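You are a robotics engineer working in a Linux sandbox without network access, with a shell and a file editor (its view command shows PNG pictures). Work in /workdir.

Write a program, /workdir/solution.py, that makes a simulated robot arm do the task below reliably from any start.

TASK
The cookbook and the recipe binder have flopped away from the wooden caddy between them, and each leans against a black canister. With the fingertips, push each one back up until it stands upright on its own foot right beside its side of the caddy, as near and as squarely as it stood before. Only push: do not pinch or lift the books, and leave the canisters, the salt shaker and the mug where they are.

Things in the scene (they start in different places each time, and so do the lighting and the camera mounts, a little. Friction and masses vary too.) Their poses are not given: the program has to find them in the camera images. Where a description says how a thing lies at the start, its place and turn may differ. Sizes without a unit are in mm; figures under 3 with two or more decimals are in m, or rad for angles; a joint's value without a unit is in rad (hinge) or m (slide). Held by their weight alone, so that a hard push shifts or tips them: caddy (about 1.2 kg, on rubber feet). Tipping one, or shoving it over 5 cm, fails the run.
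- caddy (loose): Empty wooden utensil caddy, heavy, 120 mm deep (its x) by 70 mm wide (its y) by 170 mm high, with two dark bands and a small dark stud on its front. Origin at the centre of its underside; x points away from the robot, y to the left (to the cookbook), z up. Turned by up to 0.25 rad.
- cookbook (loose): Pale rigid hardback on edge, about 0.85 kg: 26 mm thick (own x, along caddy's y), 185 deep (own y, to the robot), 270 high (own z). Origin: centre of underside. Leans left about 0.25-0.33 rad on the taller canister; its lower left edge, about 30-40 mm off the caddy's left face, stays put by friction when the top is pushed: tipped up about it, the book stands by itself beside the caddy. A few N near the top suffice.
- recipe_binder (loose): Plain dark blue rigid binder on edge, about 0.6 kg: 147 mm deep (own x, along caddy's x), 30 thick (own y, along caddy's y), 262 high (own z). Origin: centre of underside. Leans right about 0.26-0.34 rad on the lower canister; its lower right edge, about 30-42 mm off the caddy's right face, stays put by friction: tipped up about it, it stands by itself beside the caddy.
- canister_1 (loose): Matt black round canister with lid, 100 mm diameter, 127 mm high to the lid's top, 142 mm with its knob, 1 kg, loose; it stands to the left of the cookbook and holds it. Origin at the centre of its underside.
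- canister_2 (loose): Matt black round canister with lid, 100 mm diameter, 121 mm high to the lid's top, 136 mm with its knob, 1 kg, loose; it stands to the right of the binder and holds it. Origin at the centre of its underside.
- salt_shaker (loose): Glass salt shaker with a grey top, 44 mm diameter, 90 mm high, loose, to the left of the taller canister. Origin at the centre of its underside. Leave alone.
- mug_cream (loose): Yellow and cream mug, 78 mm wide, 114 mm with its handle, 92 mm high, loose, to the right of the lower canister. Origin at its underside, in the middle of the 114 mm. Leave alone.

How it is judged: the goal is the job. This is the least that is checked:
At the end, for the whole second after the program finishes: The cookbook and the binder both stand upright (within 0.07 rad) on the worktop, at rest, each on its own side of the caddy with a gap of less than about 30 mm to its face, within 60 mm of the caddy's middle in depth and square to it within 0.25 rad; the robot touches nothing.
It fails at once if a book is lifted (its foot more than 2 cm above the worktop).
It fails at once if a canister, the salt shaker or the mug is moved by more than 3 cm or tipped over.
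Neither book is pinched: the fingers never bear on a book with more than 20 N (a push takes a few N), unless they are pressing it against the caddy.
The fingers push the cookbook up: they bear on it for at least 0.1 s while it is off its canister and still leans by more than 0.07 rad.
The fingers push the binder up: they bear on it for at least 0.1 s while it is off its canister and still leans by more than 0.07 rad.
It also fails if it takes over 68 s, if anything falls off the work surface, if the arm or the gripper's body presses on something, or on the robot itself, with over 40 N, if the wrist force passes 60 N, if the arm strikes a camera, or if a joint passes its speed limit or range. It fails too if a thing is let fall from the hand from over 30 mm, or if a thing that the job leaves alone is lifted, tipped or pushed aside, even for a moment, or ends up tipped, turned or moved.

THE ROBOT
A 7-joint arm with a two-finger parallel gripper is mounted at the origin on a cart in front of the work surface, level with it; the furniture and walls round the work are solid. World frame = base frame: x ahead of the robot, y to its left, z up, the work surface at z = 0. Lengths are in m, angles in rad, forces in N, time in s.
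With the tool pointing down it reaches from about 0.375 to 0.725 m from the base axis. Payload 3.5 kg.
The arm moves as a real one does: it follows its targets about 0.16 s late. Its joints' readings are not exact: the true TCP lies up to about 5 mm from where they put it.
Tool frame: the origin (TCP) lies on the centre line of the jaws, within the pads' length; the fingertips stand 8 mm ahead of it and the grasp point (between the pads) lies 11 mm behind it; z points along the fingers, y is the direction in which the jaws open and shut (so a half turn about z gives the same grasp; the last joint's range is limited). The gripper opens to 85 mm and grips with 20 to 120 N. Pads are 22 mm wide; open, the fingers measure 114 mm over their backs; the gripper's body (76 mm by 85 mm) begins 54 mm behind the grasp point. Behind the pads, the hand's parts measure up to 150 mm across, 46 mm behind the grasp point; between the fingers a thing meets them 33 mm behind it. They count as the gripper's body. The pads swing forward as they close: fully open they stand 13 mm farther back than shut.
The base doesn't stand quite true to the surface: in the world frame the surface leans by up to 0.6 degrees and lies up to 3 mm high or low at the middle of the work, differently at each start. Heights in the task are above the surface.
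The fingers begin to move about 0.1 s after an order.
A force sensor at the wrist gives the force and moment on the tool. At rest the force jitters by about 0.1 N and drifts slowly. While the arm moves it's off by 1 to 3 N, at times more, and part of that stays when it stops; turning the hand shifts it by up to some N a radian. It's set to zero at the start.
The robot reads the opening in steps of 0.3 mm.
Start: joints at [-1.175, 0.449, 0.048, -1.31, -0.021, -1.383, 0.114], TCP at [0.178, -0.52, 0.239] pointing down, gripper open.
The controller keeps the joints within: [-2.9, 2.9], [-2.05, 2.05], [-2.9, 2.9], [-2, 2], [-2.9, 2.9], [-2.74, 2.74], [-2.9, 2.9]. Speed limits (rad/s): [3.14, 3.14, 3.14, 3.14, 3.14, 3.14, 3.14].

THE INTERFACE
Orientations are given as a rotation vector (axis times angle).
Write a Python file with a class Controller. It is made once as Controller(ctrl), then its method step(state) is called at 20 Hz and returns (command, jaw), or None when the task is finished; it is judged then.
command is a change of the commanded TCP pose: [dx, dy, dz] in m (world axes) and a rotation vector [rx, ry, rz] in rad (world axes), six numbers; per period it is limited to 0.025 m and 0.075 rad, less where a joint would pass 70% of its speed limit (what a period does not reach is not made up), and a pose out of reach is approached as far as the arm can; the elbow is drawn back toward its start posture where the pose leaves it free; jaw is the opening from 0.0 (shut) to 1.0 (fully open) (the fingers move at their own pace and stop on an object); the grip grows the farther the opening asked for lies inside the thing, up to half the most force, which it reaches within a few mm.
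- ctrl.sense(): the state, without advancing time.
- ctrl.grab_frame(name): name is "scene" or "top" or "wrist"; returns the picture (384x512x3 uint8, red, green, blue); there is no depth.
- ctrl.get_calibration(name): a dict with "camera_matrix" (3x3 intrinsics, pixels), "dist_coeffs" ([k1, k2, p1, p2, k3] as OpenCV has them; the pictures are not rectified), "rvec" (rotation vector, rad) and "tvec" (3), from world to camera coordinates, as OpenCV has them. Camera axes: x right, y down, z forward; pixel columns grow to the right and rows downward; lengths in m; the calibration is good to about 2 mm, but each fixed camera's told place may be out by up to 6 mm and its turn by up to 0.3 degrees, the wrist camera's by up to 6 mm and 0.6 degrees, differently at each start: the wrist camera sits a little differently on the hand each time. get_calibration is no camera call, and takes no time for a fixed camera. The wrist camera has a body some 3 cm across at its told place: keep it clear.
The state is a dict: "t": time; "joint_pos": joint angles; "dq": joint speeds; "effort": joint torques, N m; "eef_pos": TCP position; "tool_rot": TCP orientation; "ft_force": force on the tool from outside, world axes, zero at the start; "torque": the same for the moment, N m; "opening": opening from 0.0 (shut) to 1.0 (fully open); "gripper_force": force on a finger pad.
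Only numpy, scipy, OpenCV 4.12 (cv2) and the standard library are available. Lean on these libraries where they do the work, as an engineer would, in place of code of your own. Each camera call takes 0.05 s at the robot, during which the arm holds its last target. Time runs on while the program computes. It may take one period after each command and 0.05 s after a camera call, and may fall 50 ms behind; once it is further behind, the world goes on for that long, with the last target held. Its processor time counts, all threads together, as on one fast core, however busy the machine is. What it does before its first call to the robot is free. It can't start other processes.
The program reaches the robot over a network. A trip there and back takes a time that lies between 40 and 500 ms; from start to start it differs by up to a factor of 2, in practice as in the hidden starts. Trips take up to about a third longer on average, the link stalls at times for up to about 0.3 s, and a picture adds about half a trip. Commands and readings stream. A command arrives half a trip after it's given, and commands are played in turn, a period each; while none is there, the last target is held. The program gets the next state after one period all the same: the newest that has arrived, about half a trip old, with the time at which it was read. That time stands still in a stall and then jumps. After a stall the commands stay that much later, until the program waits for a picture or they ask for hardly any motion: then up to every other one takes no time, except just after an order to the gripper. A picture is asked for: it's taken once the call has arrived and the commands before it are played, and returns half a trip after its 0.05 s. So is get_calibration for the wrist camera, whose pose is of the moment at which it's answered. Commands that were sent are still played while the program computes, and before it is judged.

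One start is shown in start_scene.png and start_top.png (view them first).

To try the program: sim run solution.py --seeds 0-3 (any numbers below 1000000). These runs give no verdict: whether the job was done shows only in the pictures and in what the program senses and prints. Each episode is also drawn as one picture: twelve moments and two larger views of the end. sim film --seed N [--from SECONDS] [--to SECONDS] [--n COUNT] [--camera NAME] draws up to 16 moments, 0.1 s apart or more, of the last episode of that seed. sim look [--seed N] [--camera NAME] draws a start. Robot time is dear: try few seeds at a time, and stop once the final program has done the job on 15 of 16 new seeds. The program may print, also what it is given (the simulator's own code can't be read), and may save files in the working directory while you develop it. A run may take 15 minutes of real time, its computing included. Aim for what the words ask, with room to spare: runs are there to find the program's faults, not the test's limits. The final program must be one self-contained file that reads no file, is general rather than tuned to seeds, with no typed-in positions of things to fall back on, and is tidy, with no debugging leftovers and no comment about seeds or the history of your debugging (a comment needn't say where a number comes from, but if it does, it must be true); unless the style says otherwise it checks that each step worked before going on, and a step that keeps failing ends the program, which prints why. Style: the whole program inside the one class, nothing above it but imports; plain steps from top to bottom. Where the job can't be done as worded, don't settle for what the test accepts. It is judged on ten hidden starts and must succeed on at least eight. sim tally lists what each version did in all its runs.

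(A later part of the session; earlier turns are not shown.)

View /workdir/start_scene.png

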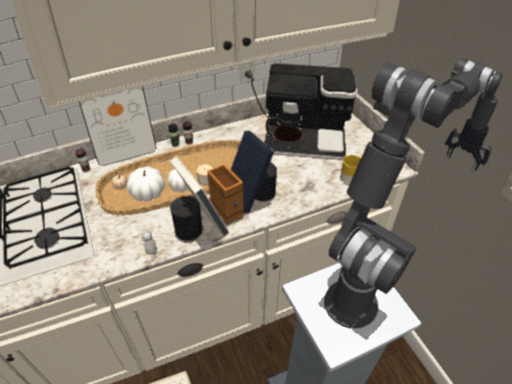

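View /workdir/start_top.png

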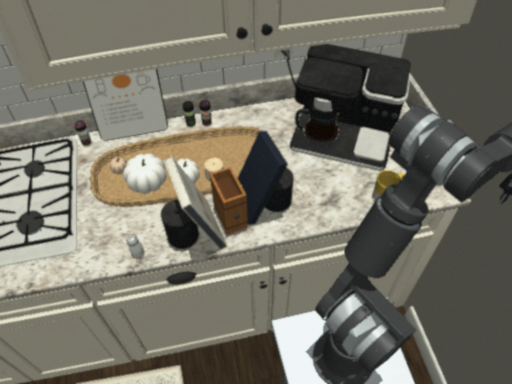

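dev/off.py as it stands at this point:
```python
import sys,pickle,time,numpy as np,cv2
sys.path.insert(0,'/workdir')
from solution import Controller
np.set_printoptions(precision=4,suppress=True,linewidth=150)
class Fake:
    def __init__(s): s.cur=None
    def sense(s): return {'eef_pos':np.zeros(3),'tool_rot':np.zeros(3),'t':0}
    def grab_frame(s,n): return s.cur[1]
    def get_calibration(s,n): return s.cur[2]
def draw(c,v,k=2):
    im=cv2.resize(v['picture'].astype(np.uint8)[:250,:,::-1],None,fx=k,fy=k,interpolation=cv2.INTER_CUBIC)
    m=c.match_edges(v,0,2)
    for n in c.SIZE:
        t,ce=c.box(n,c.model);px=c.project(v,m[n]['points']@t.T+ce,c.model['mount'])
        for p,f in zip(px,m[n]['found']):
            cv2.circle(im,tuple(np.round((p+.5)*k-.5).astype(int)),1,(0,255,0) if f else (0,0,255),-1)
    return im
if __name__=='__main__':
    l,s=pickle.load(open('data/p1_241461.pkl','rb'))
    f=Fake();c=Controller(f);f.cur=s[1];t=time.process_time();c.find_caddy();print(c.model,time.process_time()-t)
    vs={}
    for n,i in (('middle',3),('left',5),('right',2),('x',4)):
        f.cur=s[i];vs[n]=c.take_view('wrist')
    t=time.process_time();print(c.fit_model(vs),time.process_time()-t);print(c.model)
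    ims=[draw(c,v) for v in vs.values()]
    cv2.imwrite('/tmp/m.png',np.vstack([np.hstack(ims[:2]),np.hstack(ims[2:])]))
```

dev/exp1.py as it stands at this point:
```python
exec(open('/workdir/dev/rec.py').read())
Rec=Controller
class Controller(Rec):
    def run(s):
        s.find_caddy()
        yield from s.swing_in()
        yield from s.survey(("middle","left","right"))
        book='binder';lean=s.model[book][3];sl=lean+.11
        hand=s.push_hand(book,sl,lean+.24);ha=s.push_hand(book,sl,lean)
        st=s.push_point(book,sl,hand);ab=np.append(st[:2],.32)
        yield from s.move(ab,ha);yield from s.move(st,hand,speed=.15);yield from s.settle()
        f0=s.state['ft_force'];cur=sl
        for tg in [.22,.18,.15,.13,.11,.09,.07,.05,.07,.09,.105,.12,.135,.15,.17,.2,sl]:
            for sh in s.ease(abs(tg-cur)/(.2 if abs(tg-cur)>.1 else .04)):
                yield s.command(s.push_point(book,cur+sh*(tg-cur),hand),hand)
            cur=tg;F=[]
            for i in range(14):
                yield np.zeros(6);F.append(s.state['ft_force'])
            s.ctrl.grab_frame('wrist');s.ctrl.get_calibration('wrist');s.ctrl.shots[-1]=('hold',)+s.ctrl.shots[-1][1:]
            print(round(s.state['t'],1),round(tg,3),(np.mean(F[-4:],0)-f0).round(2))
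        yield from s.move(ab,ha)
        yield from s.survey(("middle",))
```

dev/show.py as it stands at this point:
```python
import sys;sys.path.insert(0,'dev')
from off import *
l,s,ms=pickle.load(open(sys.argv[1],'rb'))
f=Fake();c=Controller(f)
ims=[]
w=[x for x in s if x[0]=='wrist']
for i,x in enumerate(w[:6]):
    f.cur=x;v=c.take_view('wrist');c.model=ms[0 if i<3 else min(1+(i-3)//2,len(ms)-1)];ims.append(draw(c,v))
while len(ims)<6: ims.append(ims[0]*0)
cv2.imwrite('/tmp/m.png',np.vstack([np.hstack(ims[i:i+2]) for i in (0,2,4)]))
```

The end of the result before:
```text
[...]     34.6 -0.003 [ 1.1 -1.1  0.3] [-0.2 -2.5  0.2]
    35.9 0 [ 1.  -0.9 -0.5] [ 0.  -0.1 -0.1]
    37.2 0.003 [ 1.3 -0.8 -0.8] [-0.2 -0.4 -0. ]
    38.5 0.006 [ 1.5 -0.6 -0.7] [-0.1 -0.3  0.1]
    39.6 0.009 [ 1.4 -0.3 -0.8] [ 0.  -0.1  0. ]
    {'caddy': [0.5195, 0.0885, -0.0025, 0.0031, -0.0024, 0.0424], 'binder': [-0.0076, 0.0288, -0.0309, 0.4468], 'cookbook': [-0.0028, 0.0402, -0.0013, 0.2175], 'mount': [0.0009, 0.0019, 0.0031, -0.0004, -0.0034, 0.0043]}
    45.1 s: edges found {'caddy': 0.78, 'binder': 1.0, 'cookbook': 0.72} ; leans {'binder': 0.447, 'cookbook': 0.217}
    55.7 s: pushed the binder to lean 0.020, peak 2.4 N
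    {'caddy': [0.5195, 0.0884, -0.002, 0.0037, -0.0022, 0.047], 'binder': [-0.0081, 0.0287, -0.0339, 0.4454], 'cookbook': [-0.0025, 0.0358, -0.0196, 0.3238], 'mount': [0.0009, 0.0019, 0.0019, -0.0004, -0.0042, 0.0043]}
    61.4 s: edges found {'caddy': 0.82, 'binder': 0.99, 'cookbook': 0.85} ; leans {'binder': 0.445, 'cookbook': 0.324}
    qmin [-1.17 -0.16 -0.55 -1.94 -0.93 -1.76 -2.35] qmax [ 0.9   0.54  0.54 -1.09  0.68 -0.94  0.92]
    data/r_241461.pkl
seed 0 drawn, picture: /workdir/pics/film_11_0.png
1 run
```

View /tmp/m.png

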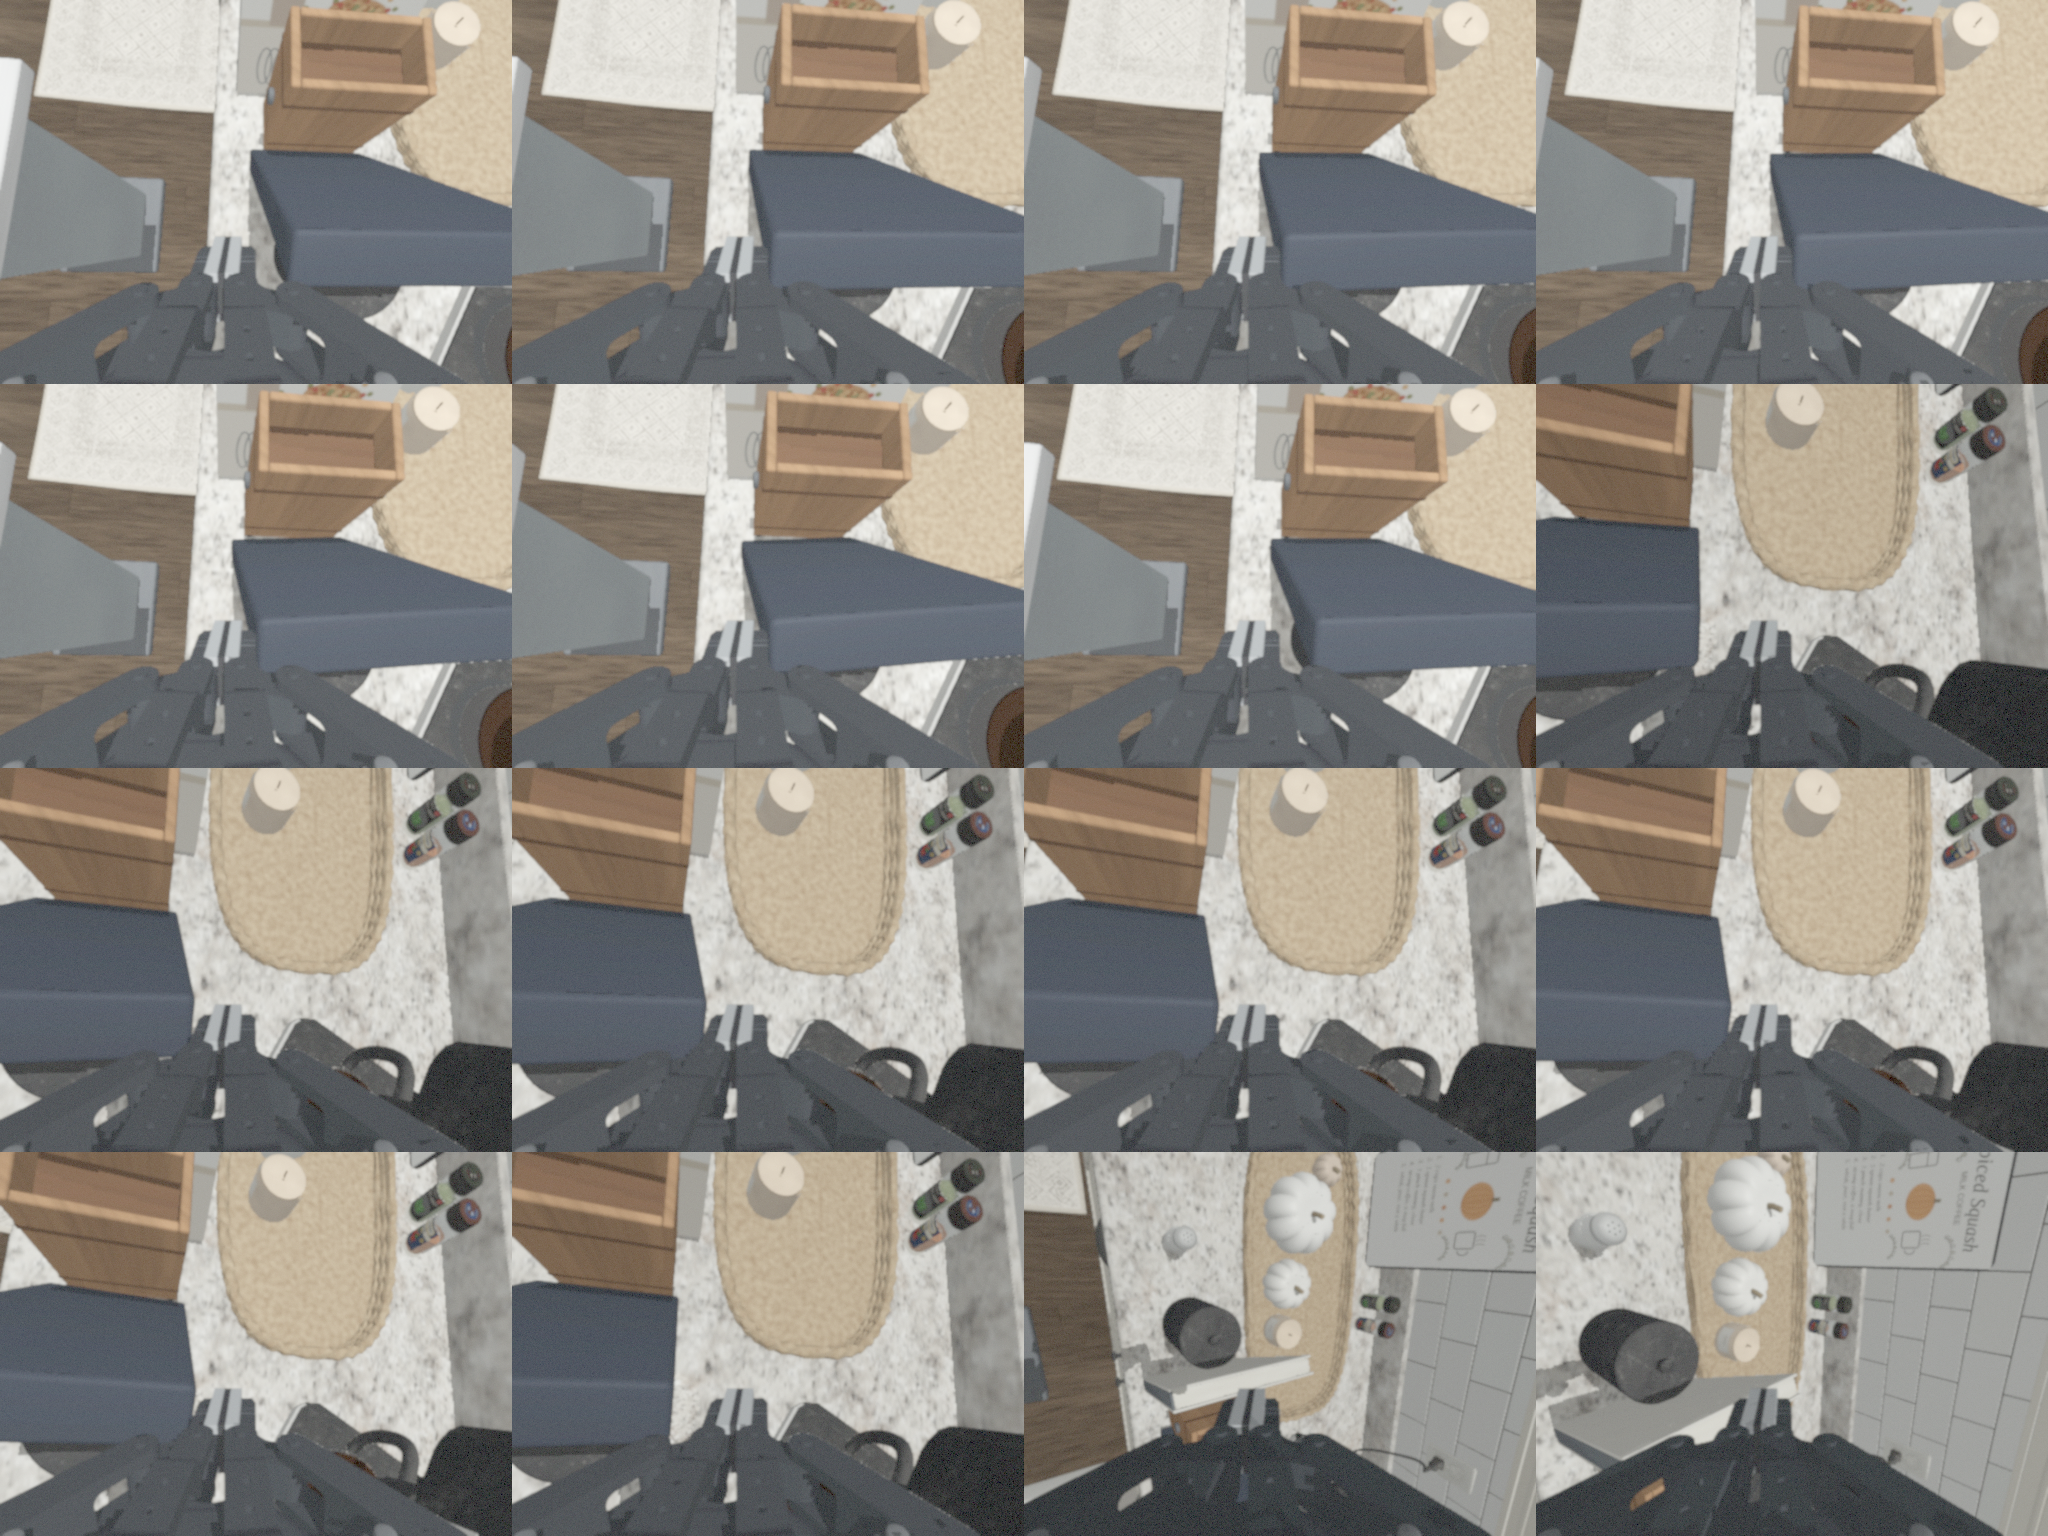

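```bash
cd /workdir; cat > dev/expbase.py <<'E'
exec(open('/workdir/dev/rec.py').read())
Rec=Controller
from scipy.spatial.transform import Rotation as R
class Exp(Rec):
    def snap(s,tag='walk'):
        s.ctrl.grab_frame('wrist');s.ctrl.get_calibration('wrist');s.ctrl.shots[-1]=(tag,)+s.ctrl.shots[-1][1:]
    def pt(s,lean,along,below,hand,book='binder'):
        side=s.SIDE[book];_,T,H=s.SIZE[book]
        t,c=s.box(book,{**s.model,book:np.append(s.model[book][:3],lean)})
        return c+t@[along,side*T/2,H/2-below]-hand.apply([-side*.011,0,.008])
    def path(s,hand,pts):
        """pts: (lean,along,below,duration)"""
        for b in pts:
            a=s.cur;b,T=np.array(b[:3]),b[3];F=[]
            for sh in s.ease(T/1.5):
                yield s.command(s.pt(*(a+sh*(b-a)),hand),hand);F.append(s.state['ft_force']-s.f0)
            s.cur=b
            for i in range(8): yield np.zeros(6);F.append(s.state['ft_force']-s.f0)
            F=np.array(F);s.snap()
            print(round(s.state['t'],1),b,'y',F[6::4,1].round(1).tolist(),'z',F[6::4,2].round(1).tolist(),'x',F[6::4,0].round(1).tolist())
    def go(s,pitch,start,pts):
        lean=s.model['binder'][3]
        hand=R.from_euler('z',s.model['caddy'][5])*s.hand(pitch,lean+.24,np.pi/2)
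        st=s.pt(*start,hand);ab=np.append(st[:2],.31)
        yield from s.move(ab,hand,speed=.35);yield from s.move(st,hand,speed=.15);yield from s.settle()
        s.f0=s.state['ft_force'];s.cur=np.array(start);s.snap()
        yield from s.path(hand,pts)
        yield from s.move(np.append(s.position[:2],.31),hand)
E
cat > dev/exp4.py <<'E'
exec(open('/workdir/dev/expbase.py').read())
class Controller(Exp):
    def run(s):
        s.find_caddy()
        s.model={k:np.array(v) for k,v in {'caddy': [0.5193, 0.0899, -0.002, 0.0029, -0.0022, 0.015], 'binder': [-0.005, 0.030, -0.005, 0.4358], 'cookbook': [-0.0048, 0.0381, 0.0005, 0.2974], 'mount': [0.001, 0.0019, 0.0019, -0.0004, -0.0032, 0.0043]}.items()}
        yield from s.move([.40,-.2,.36],s.hand(.1,.4,.3),speed=.35)
        yield from s.go(.15,(.54,0,.032),[(.02,0,.032,3),(-.02,0,.022,1.5),(-.045,0,.010,1.5),(.05,0,.015,1.),(.2,0,.025,1.),(.54,0,.03,1.5)])
        yield from s.go(.05,(.54,-.045,.032),[(.39,-.045,.032,1),(.28,-.058,.032,1.5),(.02,-.058,.032,2),(-.02,-.058,.022,1.5),(-.045,-.058,.010,1.5),(.05,-.058,.015,1.),(.2,-.058,.025,1.),(.54,-.058,.03,1.5)])
        yield from s.survey(('middle',))
E
cat > dev/mont.py <<'E'
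import pickle,cv2,sys,numpy as np
l,s,m=pickle.load(open(sys.argv[1],'rb'))
h=[((x[1][:320,:,::-1]/255)**.6*255).astype(np.uint8) for x in s if x[0] in('walk','hold')]
h+=[h[0]*0]*(-len(h)%4)
cv2.imwrite('/tmp/m.png',np.vstack([np.hstack(h[i:i+4]) for i in range(0,len(h),4)]))
E
sim run dev/exp4.py --seeds 0; python3 dev/mont.py data/r_241461.pkl
```

View /tmp/m.png

```text
seed 0: ran (48.61 s, 0.75 s of it while the program computed)
  peaks (forces smoothed over 0.04 s; joint_speed as a share of its limit): {'wrist_N': 3.63, 'joint_speed': 0.59}
  printed:
    9.9 [0.02  0.    0.032] y [-0.2, 0.3, 0.1, 0.4, -0.2, -0.8, -1.1, -1.4, -0.8, -1.4, -0.3, -1.2, -0.9, -0.8, -0.9, -0.8] z [0.0, 0.1, -0.2, -0.0, -0.2, -0.6, 0.2, 0.4, 0.5, -0.2, -0.5, 0.7, 0.7, 0.6, 0.5, 0.4] x [-0.0, -0.2, -0.1, -0.5, -0.3, 0.3, -0.2, 0.2, -0.5, -0.1, -0.5, -0.7, -0.1, -0.2, 0.0, -0.2]
    12.3 [-0.02   0.     0.022] y [-0.7, -0.7, -0.6, -0.6, -0.5, -1.5, -2.8, -2.7] z [-0.0, -0.5, -0.5, -0.5, -0.7, -1.1, -2.5, -2.5] x [-0.2, -0.1, -0.3, -0.6, -0.3, 0.0, 0.1, -0.0]
    14.6 [-0.045  0.     0.01 ] y [-2.5, -2.7, -2.4, -2.6, -2.7, -2.4, -2.5, -2.5] z [-2.6, -2.8, -2.7, -2.5, -2.6, -2.1, -2.4, -2.3] x [-0.2, -0.3, -0.5, 0.1, -0.3, -0.2, -0.1, -0.2]
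    16.5 [0.05  0.    0.015] y [-2.6, -2.7, -2.2, -0.7, -0.9, -0.8] z [-2.4, -2.4, -2.5, 0.5, 0.5, 0.5] x [-0.0, 0.3, -0.1, 0.2, 0.1, -0.3]
    18.4 [0.2   0.    0.025] y [-0.5, -0.5, -0.5, 0.3, -0.4, -0.7] z [0.5, 0.4, 0.5, -0.1, 0.2, 0.2] x [-0.3, -0.2, -0.7, 0.0, -0.3, 0.1]
    20.7 [0.54 0.   0.03] y [-0.4, -0.2, -0.5, -0.8, -1.8, -0.4, -0.4, -0.1] z [0.4, -0.3, -0.2, -0.3, 0.6, 0.3, 0.1, -0.1] x [-0.3, -0.4, 0.6, 0.4, -0.0, -0.1, -0.2, 0.0]
    25.8 [ 0.39  -0.045  0.032] y [-0.1, 0.2, -0.0, 0.0, -0.9, -0.9] z [-0.0, -0.2, -0.5, 0.3, -1.4, -0.5] x [-0.2, -0.3, -0.1, -0.2, 0.4, -0.3]
    28.1 [ 0.28  -0.058  0.032] y [-1.7, -1.7, -1.2, -1.1, -1.2, -0.9, -0.7, -0.9] z [0.5, 0.2, 0.1, 0.3, -0.1, 0.1, 0.2, -0.2] x [-0.3, 0.5, 0.6, 0.5, 0.7, 0.6, 0.6, 0.5]
    31.2 [ 0.02  -0.058  0.032] y [-0.9, -0.8, -0.3, -0.5, -0.2, -0.4, -0.3, 0.0, 0.0, -0.2, -0.0] z [0.3, -0.4, -0.2, -0.5, -0.5, 0.3, 0.3, -0.2, 0.1, 0.2, -0.0] x [0.5, 0.0, 0.2, 0.5, 0.6, -0.2, -0.3, 0.0, -0.3, -0.1, -0.1]
    33.7 [-0.02  -0.058  0.022] y [0.0, -0.2, 0.2, -0.1, -0.4, -0.1, -0.1, -0.5] z [-0.0, -0.2, -0.2, 0.1, -0.3, -0.1, -0.3, -0.5] x [0.0, 0.3, 0.1, 0.1, -0.1, 0.1, 0.1, -0.2]
    36.0 [-0.045 -0.058  0.01 ] y [-2.0, -1.8, -1.4, -2.0, -2.0, -1.9, -1.9, -1.9] z [-1.5, -1.3, -1.3, -1.8, -1.5, -1.6, -1.6, -1.6] x [0.6, 0.5, 0.3, 0.2, -0.3, -0.4, 0.1, -0.2]
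    37.9 [ 0.05  -0.058  0.015] y [-1.7, -2.1, -0.4, -0.4, -0.2, -0.0] z [-1.3, 0.6, 0.3, 0.1, -0.1, 0.2] x [-0.1, -0.5, -0.3, 0.1, -0.3, -0.1]
    39.8 [ 0.2   -0.058  0.025] y [0.1, -0.1, 0.5, -0.1, 0.0, 0.0] z [-0.1, 0.3, 0.1, -0.0, -0.1, 0.1] x [0.3, -0.1, -0.2, -0.1, -0.4, 0.1]
    42.1 [ 0.54  -0.058  0.03 ] y [0.2, 0.3, -0.3, -0.2, 0.0, -0.2, 0.5, -0.3] z [0.1, 0.3, -0.0, 0.0, -0.1, 0.3, -0.0, -0.1] x [0.1, 0.1, 0.1, 0.1, -0.2, -0.0, 0.2, -0.1]
    {'caddy': [0.5189, 0.0891, -0.0013, 0.0026, -0.0033, 0.0445], 'binder': [-0.0089, 0.0386, -0.0355, -0.0003], 'cookbook': [-0.0029, 0.0368, -0.0185, 0.3139], 'mount': [0.001, 0.002, 0.0004, 0.0011, -0.0031, 0.0043]}
    46.1 s: edges found {'caddy': 0.79, 'binder': 0.98, 'cookbook': 0.85} ; leans {'binder': -0.0, 'cookbook': 0.314}
    qmin [-1.18 -0.16  0.05 -1.6  -0.04 -1.74 -2.2 ] qmax [-0.02  0.55  0.46 -1.2   0.62 -1.34  0.37]
    data/r_241461.pkl
seed 0 drawn, picture: /workdir/pics/film_12_0.png
1 run
```

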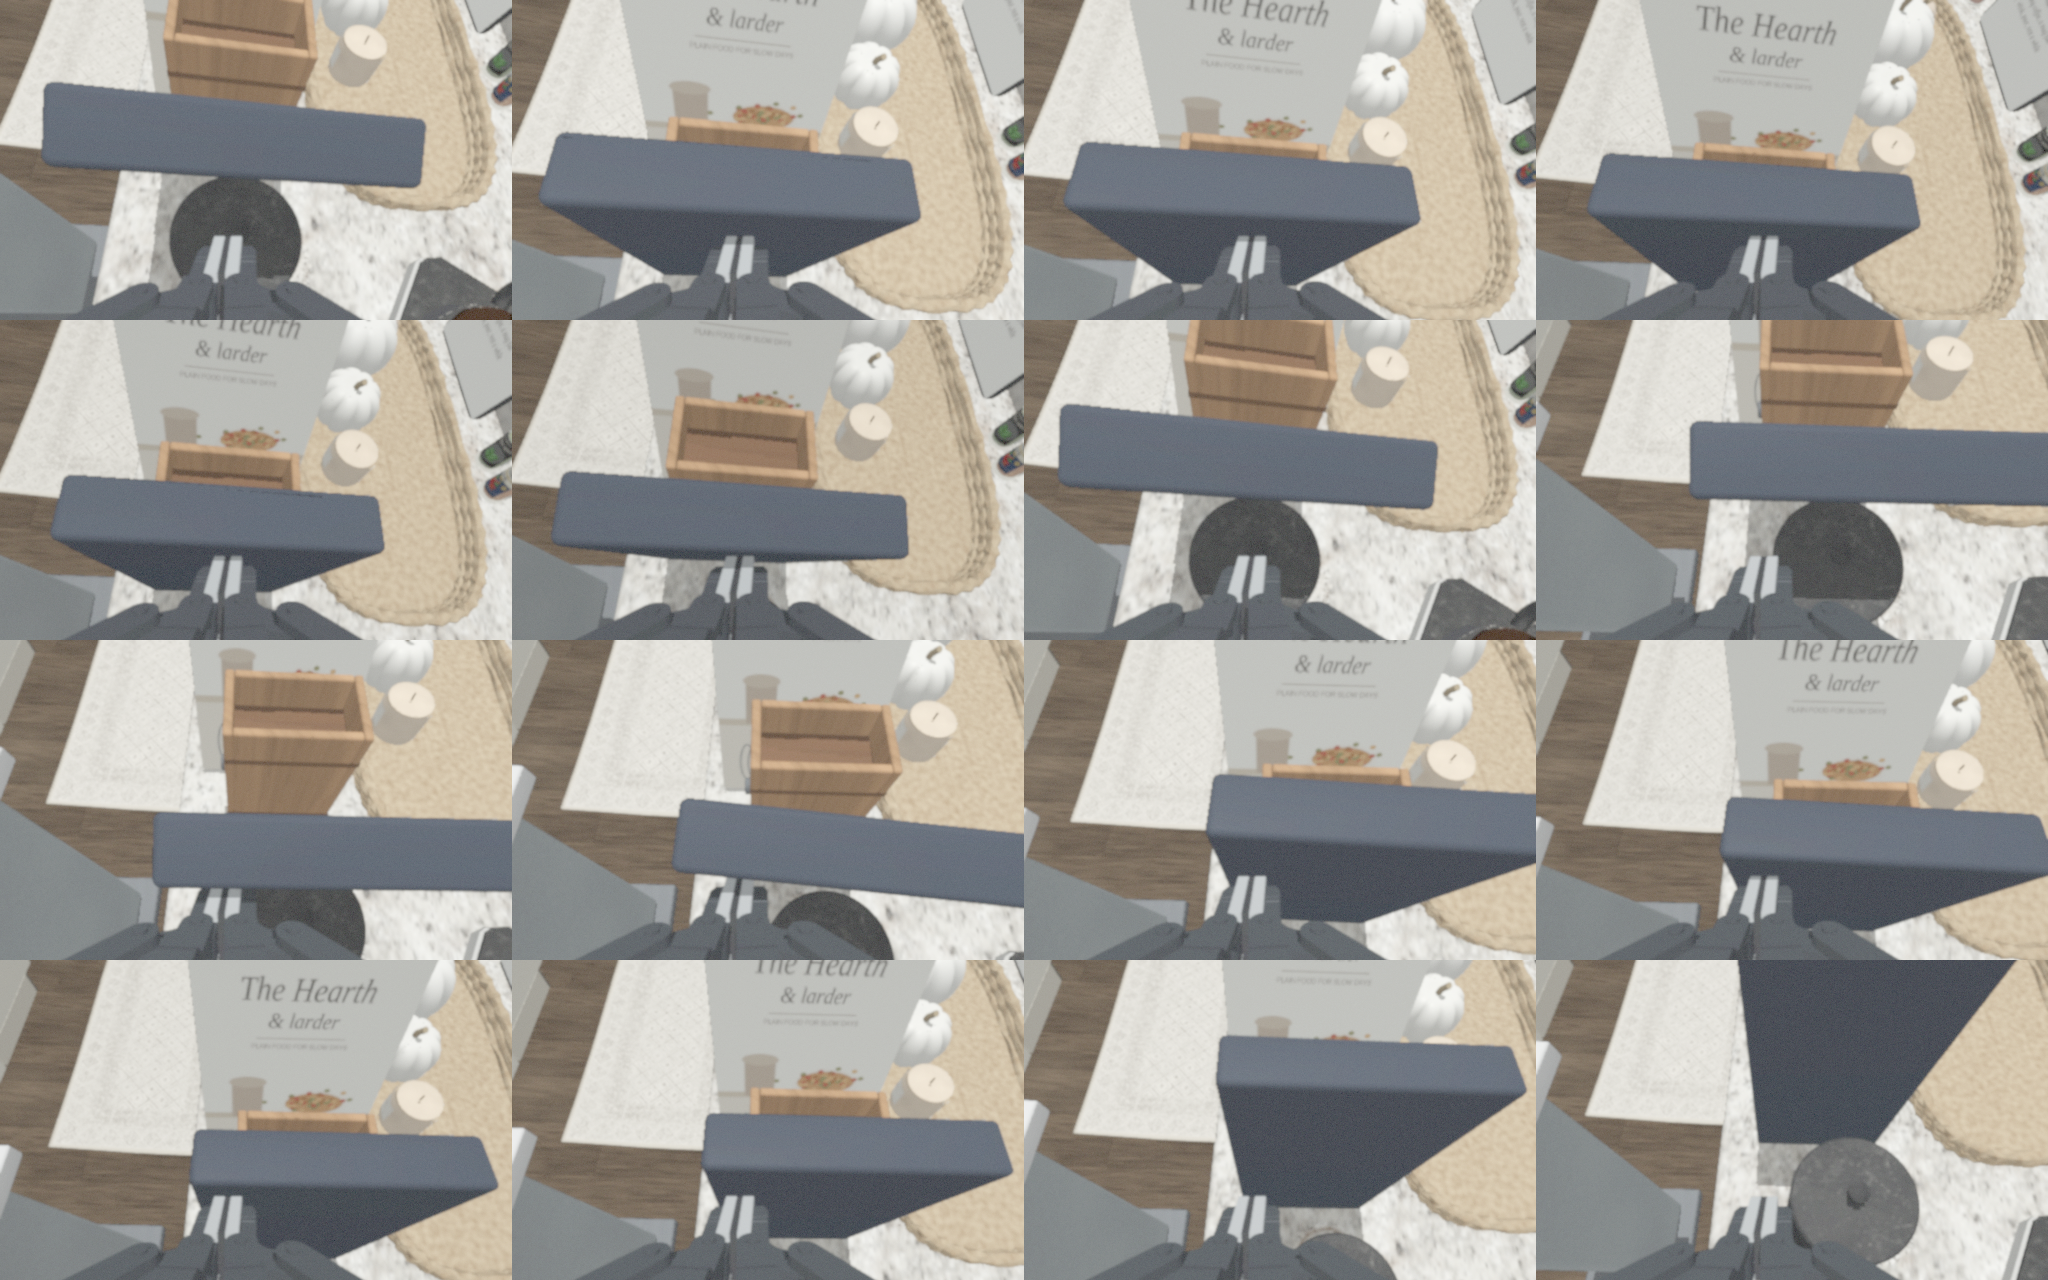

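```bash
cd /workdir; which gcc cc g++ clang; cat > dev/track.py <<'E'
import sys;sys.path.insert(0,'dev')
from off import *
from scipy.spatial.transform import Rotation as R
l,s,ms=pickle.load(open('data/r_241461.pkl','rb'))
f=Fake();c=Controller(f)
base={k:np.array(v) for k,v in {'caddy': [0.5193, 0.0899, -0.002, 0.0029, -0.0022, 0.015], 'binder': [-0.005, 0.030, -0.005, 0.4358], 'cookbook': [-0.0048, 0.0381, 0.0005, 0.2974], 'mount': [0.001, 0.0019, 0.0019, -0.0004, -0.0032, 0.0043]}.items()}
c.in_picture=lambda v,p:(p[...,0]>8)&(p[...,0]<504)&(p[...,1]>8)&(p[...,1]<np.minimum(228+1.0*np.maximum(abs(p[...,0]-225)-25,0),270+.2*abs(p[...,0]-225)))
leans=[.435,.03,0,-.02,.06,.21,.435,.435,.40,.29,.0,-.01,-.04,0,0,0]
o=[]
c.SPREAD=dict(caddy=[.0003]*3+[.001]*3,binder=[.02,.01,.1,.1],cookbook=[.001]*4,mount=[.001]*3+[.003]*3)
for x,a in zip([x for x in s if x[0]=='walk'],leans):
    f.cur=x;v=c.take_view('wrist');c.model=dict(base)
    c.search(v,'binder',c.grid(np.linspace(-.02,0.004,7),np.linspace(.028,.044,5),np.linspace(-.14,.02,9),a+np.linspace(-.04,.04,9)))
    g=dict(c.model)
    for sl,r in ((0,6),(0,4),(0,3),(0,2)): c.adjust([(v,c.match_edges(v,sl,r))],g)
    b=c.model['binder'];print(b,'front %.1f rear %.1f'%(1000*(b[1]+b[2]*(.048+b[0])),1000*(b[1]-b[2]*(.048-b[0]))))
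    im=((v['picture'][:320,:,::-1]/255)**.6*255).astype(np.uint8)
    for n in ('binder','caddy'):
      t,ce=c.box(n,c.model)
      for p in c.project(v,c.outline(n,.008)[0]@t.T+ce,c.model['mount']): cv2.circle(im,tuple(np.round(p).astype(int)),0,(0,255,0),-1)
    o.append(im)
cv2.imwrite('/tmp/m.png',np.vstack([np.hstack(o[i:i+3]) for i in (7,10,13)]))
E
python3 dev/track.py; sim film --seed 0 --from 27 --to 31.5 --n 16 --camera wrist
```

View /tmp/m.png

```text
[-0.0053  0.0297  0.0019  0.4319] front 29.8 rear 29.6
[-0.0074  0.0309 -0.0261  0.0273] front 29.9 rear 32.4
[-0.0085  0.0254  0.0045 -0.0097] front 25.6 rear 25.2
[-0.0109  0.0292 -0.0587 -0.0358] front 27.0 rear 32.7
[-0.004   0.0307 -0.0005  0.0564] front 30.7 rear 30.8
[-0.0005  0.0313  0.0048  0.2095] front 31.5 rear 31.0
[-0.0008  0.0279  0.0072  0.43  ] front 28.2 rear 27.5
[-0.0042  0.0309  0.0028  0.425 ] front 31.0 rear 30.8
[-0.0042  0.034  -0.0003  0.384 ] front 34.0 rear 34.0
[-0.009   0.0413 -0.091   0.2694] front 37.8 rear 46.5
[-0.0065  0.0348 -0.0453 -0.0093] front 32.9 rear 37.2
[-0.0065  0.0328 -0.0422 -0.0195] front 31.0 rear 35.1
[ 0.0006  0.0331  0.0034 -0.0607] front 33.3 rear 33.0
[-0.0018  0.0361  0.0031  0.0035] front 36.2 rear 35.9
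[-0.0055  0.0358 -0.0077 -0.0053] front 35.5 rear 36.2
[-0.0048  0.0334  0.0196  0.0052] front 34.3 rear 32.4
picture: /workdir/pics/part_11_0.png
which: no gcc in (/usr/local/sbin:/usr/local/bin:/usr/sbin:/usr/bin:/sbin:/bin)
which: no cc in (/usr/local/sbin:/usr/local/bin:/usr/sbin:/usr/bin:/sbin:/bin)
which: no g++ in (/usr/local/sbin:/usr/local/bin:/usr/sbin:/usr/bin:/sbin:/bin)
which: no clang in (/usr/local/sbin:/usr/local/bin:/usr/sbin:/usr/bin:/sbin:/bin)
```

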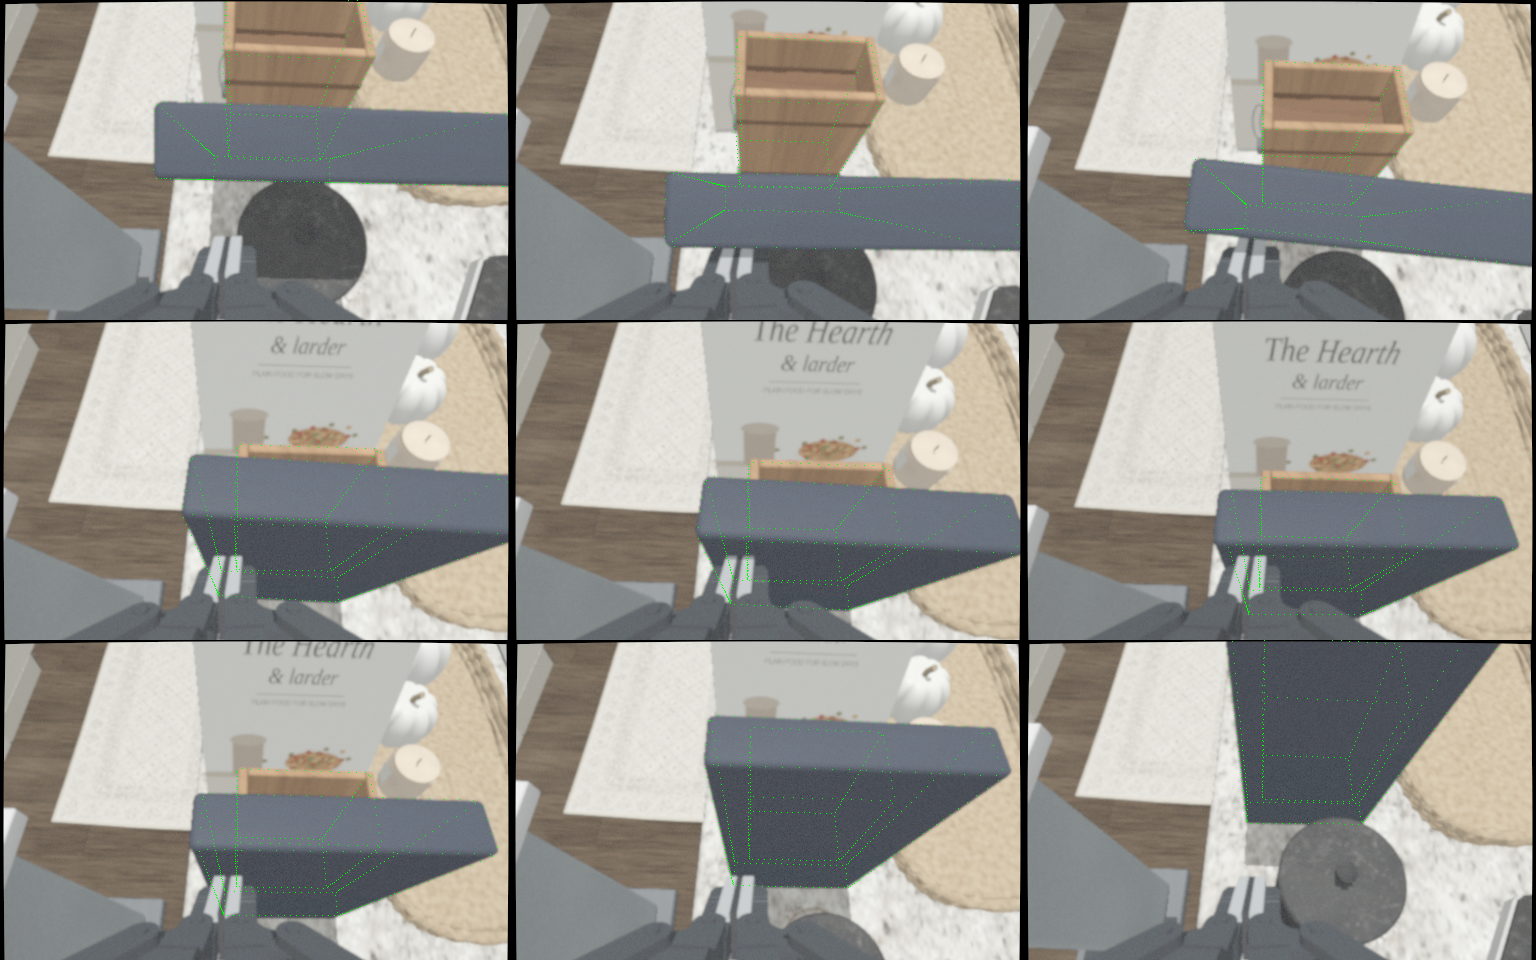

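```bash
cd /workdir; cat > dev/phys.py <<'E'
"""My own rough model of the binder; caddy frame, binder on -y."""
import numpy as np
from scipy.spatial.transform import Rotation as R
np.set_printoptions(precision=3,suppress=True,linewidth=200)
L,T,H=.147,.03,.262
def cross(a,b): return np.stack([a[...,1]*b[...,2]-a[...,2]*b[...,1],a[...,2]*b[...,0]-a[...,0]*b[...,2],a[...,0]*b[...,1]-a[...,1]*b[...,0]],-1)
def simulate(P,keys,verbose=False):
    """keys: list of (lean,along,below,duration), entries arrays over variants"""
    N=len(P['mu']);m=.6;I=m/12*np.array([T*T+H*H,L*L+H*H,L*L+T*T])
    th=np.arctan((P['can']-P['d'])/.121);Rm=R.from_euler('x',th).as_matrix()
    piv=np.c_[P['shift'],-.035-P['d'],np.zeros(N)]
    c=piv+Rm@np.array([0,T/2,H/2]);v=np.zeros((N,3));w=v.copy()
    can=np.c_[P['shift']*0,-.035-P['can'],np.full(N,.121)]
    def fp(k):
        a,al,b=k;s=H-b
        return piv+P['err']+np.c_[al,-s*np.sin(a),s*np.cos(a)]
    K=[np.array([np.broadcast_to(x(th) if callable(x) else x,N) for x in k[:3]],float) for k in keys]
    corners=np.array([[x*L/2,y*T/2,-H/2] for x in(-1,1) for y in(-1,1)])
    mus=np.c_[np.tile(P['mu'][:,None],4),np.tile(P['muw'][:,None],2),np.tile(P['mur'][:,None],2),np.tile(P['muw'][:,None],3),P['muf']]
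    S=np.zeros((N,12,3));dt=5e-4;kk=1e4;cd=25;prev=fp(K[0]);out=[];tip=np.zeros(N);Z=np.array([0,0,1.])
    X=np.array([-.06,.06,-.049,.049]);ontop=np.zeros((N,2),bool)
    for i in range(len(keys)):
        n=int(keys[i][3]/dt);a=K[max(i-1,0)];b=K[i]
        for j in range(n):
            u=(j+1)/n;u=u*u*(3-2*u);f=fp(a+u*(b-a));vf=(f-prev)/dt;prev=f
            pts=np.zeros((N,12,3));nr=np.zeros((N,12,3));pen=np.zeros((N,12))
            cw=c[:,None]+corners@Rm.transpose(0,2,1);pts[:,:4]=cw;nr[:,:4,2]=1;pen[:,:4]=-cw[...,2]
            e0,e1=cw[:,1],cw[:,3];t=np.clip((X-e0[:,:1])/(e1[:,:1]-e0[:,:1]),0,1);ep=e0[:,None]+t[...,None]*(e1-e0)[:,None]
            pts[:,4:8]=ep;nr[:,4:6,1]=-1;pen[:,4:6]=ep[:,:2,1]+.035
            pz=.0033-ep[:,2:,2];py=ep[:,2:,1]+.035+P['p'][:,None];top=pz<py
            pen[:,6:8]=np.minimum(pz,py);nr[:,6:8,2]=top;nr[:,6:8,1]=-1.*~top
            pts[:,8]=[-.06,-.035,.17];pts[:,9]=[.06,-.035,.17];pts[:,10]=can;pts[:,11]=f
            loc=(pts[:,8:]-c[:,None])@Rm;ny=Rm[:,:,1]
            nr[:,8:10]=-ny[:,None];nr[:,10:]=ny[:,None];pen[:,8:10]=T/2-loc[:,:2,1];pen[:,10:]=loc[:,2:,1]+T/2
            pen[:,11]*=(abs(loc[:,3,0])<L/2+.005)&(loc[:,3,2]<H/2)
            r=pts-c[:,None];vp=v[:,None]+cross(w[:,None],r);vp[:,11]-=vf
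            vn=(vp*nr).sum(-1);fn=np.maximum(kk*pen-cd*vn,0)*(pen>0)
            fn[:,8:10]*=np.minimum(1,P['nmax']/(fn[:,8:10].sum(1)+1e-9))[:,None]
            vt=vp-vn[...,None]*nr;S-=kk*vt*dt;S-=(S*nr).sum(-1)[...,None]*nr;lim=mus*fn
            S*=np.minimum(1,lim/(np.linalg.norm(S,axis=-1)+1e-12))[...,None]
            ft=S-10*vt;ft*=np.minimum(1,lim/(np.linalg.norm(ft,axis=-1)+1e-12))[...,None]
            F=fn[...,None]*nr+ft
            v+=(F.sum(1)/m-9.81*Z)*dt;tq=cross(r,F).sum(1)
            w+=(Rm@((tq[:,None]@Rm)[:,0]/I)[...,None])[...,0]*dt;c+=v*dt
            Rm=Rm+cross(w[:,None]*dt,Rm.transpose(0,2,1)).transpose(0,2,1)
            if j%50==0: Rm=R.from_matrix(Rm).as_matrix()
        e=R.from_matrix(Rm).as_euler('xyz');pv=c+Rm@np.array([0,-T/2,-H/2])
        out.append(np.c_[(pv[:,0]-P['shift'])*1000,(-pv[:,1]-.035)*1000,e[:,2],e[:,0],fn[:,11]])
    return np.array(out)
def params(N,**kw):
    P=dict(mu=.28,muw=.4,mur=1.,muf=1.,p=.002,d=.0285,can=.083,shift=0.,nmax=4.);P.update(kw)
    P={k:np.broadcast_to(v,N).astype(float) for k,v in P.items() if k!='err'};P['err']=np.broadcast_to(kw.get('err',0.),(N,3));return P
if __name__=='__main__':
    mu=np.array([.15,.2,.25,.3,.4,.6]);P=params(6,mu=mu,shift=-.005,err=[0,-.002,0])
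    ks=[(.54,-.045,.032,.3),(.39,-.045,.032,1),(.28,-.058,.032,1.5),(.12,-.058,.032,1),(.02,-.058,.032,1),(.02,-.058,.032,.8),(-.02,-.058,.022,1.),(-.045,-.058,.010,1.),(.05,-.058,.015,1.),(.3,-.058,.025,1.)]
    o=simulate(P,ks)
    for i,m in enumerate(mu): print(m);print(o[:,i])
E
time OMP_NUM_THREADS=1 python3 dev/phys.py
```

View /workdir/pics/part_11_0.png

```text
0.15
[[-0.04  27.121  0.     0.433  0.   ]
 [ 0.002 27.483 -0.001  0.402  1.133]
 [-3.832 35.248 -0.123  0.286  0.626]
 [-4.198 36.544 -0.129  0.123  0.009]
 [-4.448 36.982 -0.133  0.023  0.17 ]
 [-4.449 36.982 -0.134  0.023  0.207]
 [-4.472 37.03  -0.133 -0.016  2.794]
 [-4.436 37.022 -0.133 -0.042  2.639]
 [-4.358 36.905 -0.132  0.053  0.226]
 [-4.27  36.627 -0.136  0.302  0.7  ]]
0.2
[[-0.059 27.137  0.     0.433  0.   ]
 [-0.019 27.468 -0.001  0.402  1.161]
 [-2.408 33.701 -0.094  0.287  0.68 ]
 [-2.628 34.742 -0.093  0.123  0.022]
 [-2.671 34.935 -0.093  0.023  0.17 ]
 [-2.672 34.935 -0.093  0.023  0.206]
 [-2.676 34.998 -0.092 -0.017  2.791]
 [-2.64  34.988 -0.092 -0.042  2.637]
 [-2.616 34.901 -0.092  0.053  0.227]
 [-2.595 34.8   -0.094  0.302  0.699]]
0.25
[[-0.084 27.168  0.     0.433  0.   ]
 [-0.044 27.455 -0.001  0.402  1.187]
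 [-1.279 32.402 -0.069  0.288  0.716]
 [-1.414 33.234 -0.065  0.124  0.033]
 [-1.415 33.387 -0.063  0.023  0.168]
 [-1.416 33.388 -0.063  0.023  0.204]
 [-1.417 33.448 -0.062 -0.017  2.79 ]
 [-1.381 33.437 -0.062 -0.042  2.636]
 [-1.37  33.354 -0.063  0.053  0.227]
 [-1.356 33.251 -0.064  0.303  0.701]]
0.3
[[-0.146 27.479  0.004  0.431  0.   ]
 [-0.096 27.525  0.001  0.402  1.08 ]
 [-0.597 31.03  -0.045  0.288  0.743]
 [-0.671 31.749 -0.038  0.124  0.043]
 [-0.654 31.9   -0.036  0.023  0.168]
 [-0.654 31.9   -0.036  0.023  0.205]
 [-0.655 31.957 -0.035 -0.017  2.79 ]
 [-1.107 32.601 -0.049 -0.042  2.64 ]
 [-1.077 32.535 -0.049  0.054  0.226]
 [-1.069 32.432 -0.051  0.303  0.703]]
0.4
[[-0.002 28.399  0.     0.424  0.   ]
 [ 0.001 28.431 -0.     0.398  0.888]
 [-0.071 28.658 -0.001  0.288  0.738]
 [-0.144 29.657 -0.     0.124  0.127]
 [-0.143 29.92  -0.     0.023  0.493]
 [-0.144 29.921 -0.     0.023  0.53 ]
 [-0.229 29.995 -0.002 -0.016  2.793]
 [-0.229 29.978 -0.002 -0.042  2.636]
 [-0.139 29.884 -0.001  0.053  0.635]
 [-0.142 29.735 -0.001  0.303  0.702]]
0.6
[[ 0.    28.418  0.     0.424  0.   ]
 [ 0.002 28.45  -0.     0.398  0.888]
 [-0.06  28.646 -0.001  0.288  0.761]
 [-0.103 29.61  -0.001  0.124  0.188]
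 [-0.1   29.898 -0.001  0.023  0.494]
 [-0.1   29.898 -0.001  0.023  0.53 ]
 [-0.175 29.964 -0.002 -0.016  2.793]
 [-0.176 29.947 -0.002 -0.042  2.637]
 [-0.094 29.861 -0.001  0.053  0.636]
 [-0.097 29.713 -0.001  0.303  0.702]]

real	0m3.434s
user	0m3.381s
sys	0m0.040s
```

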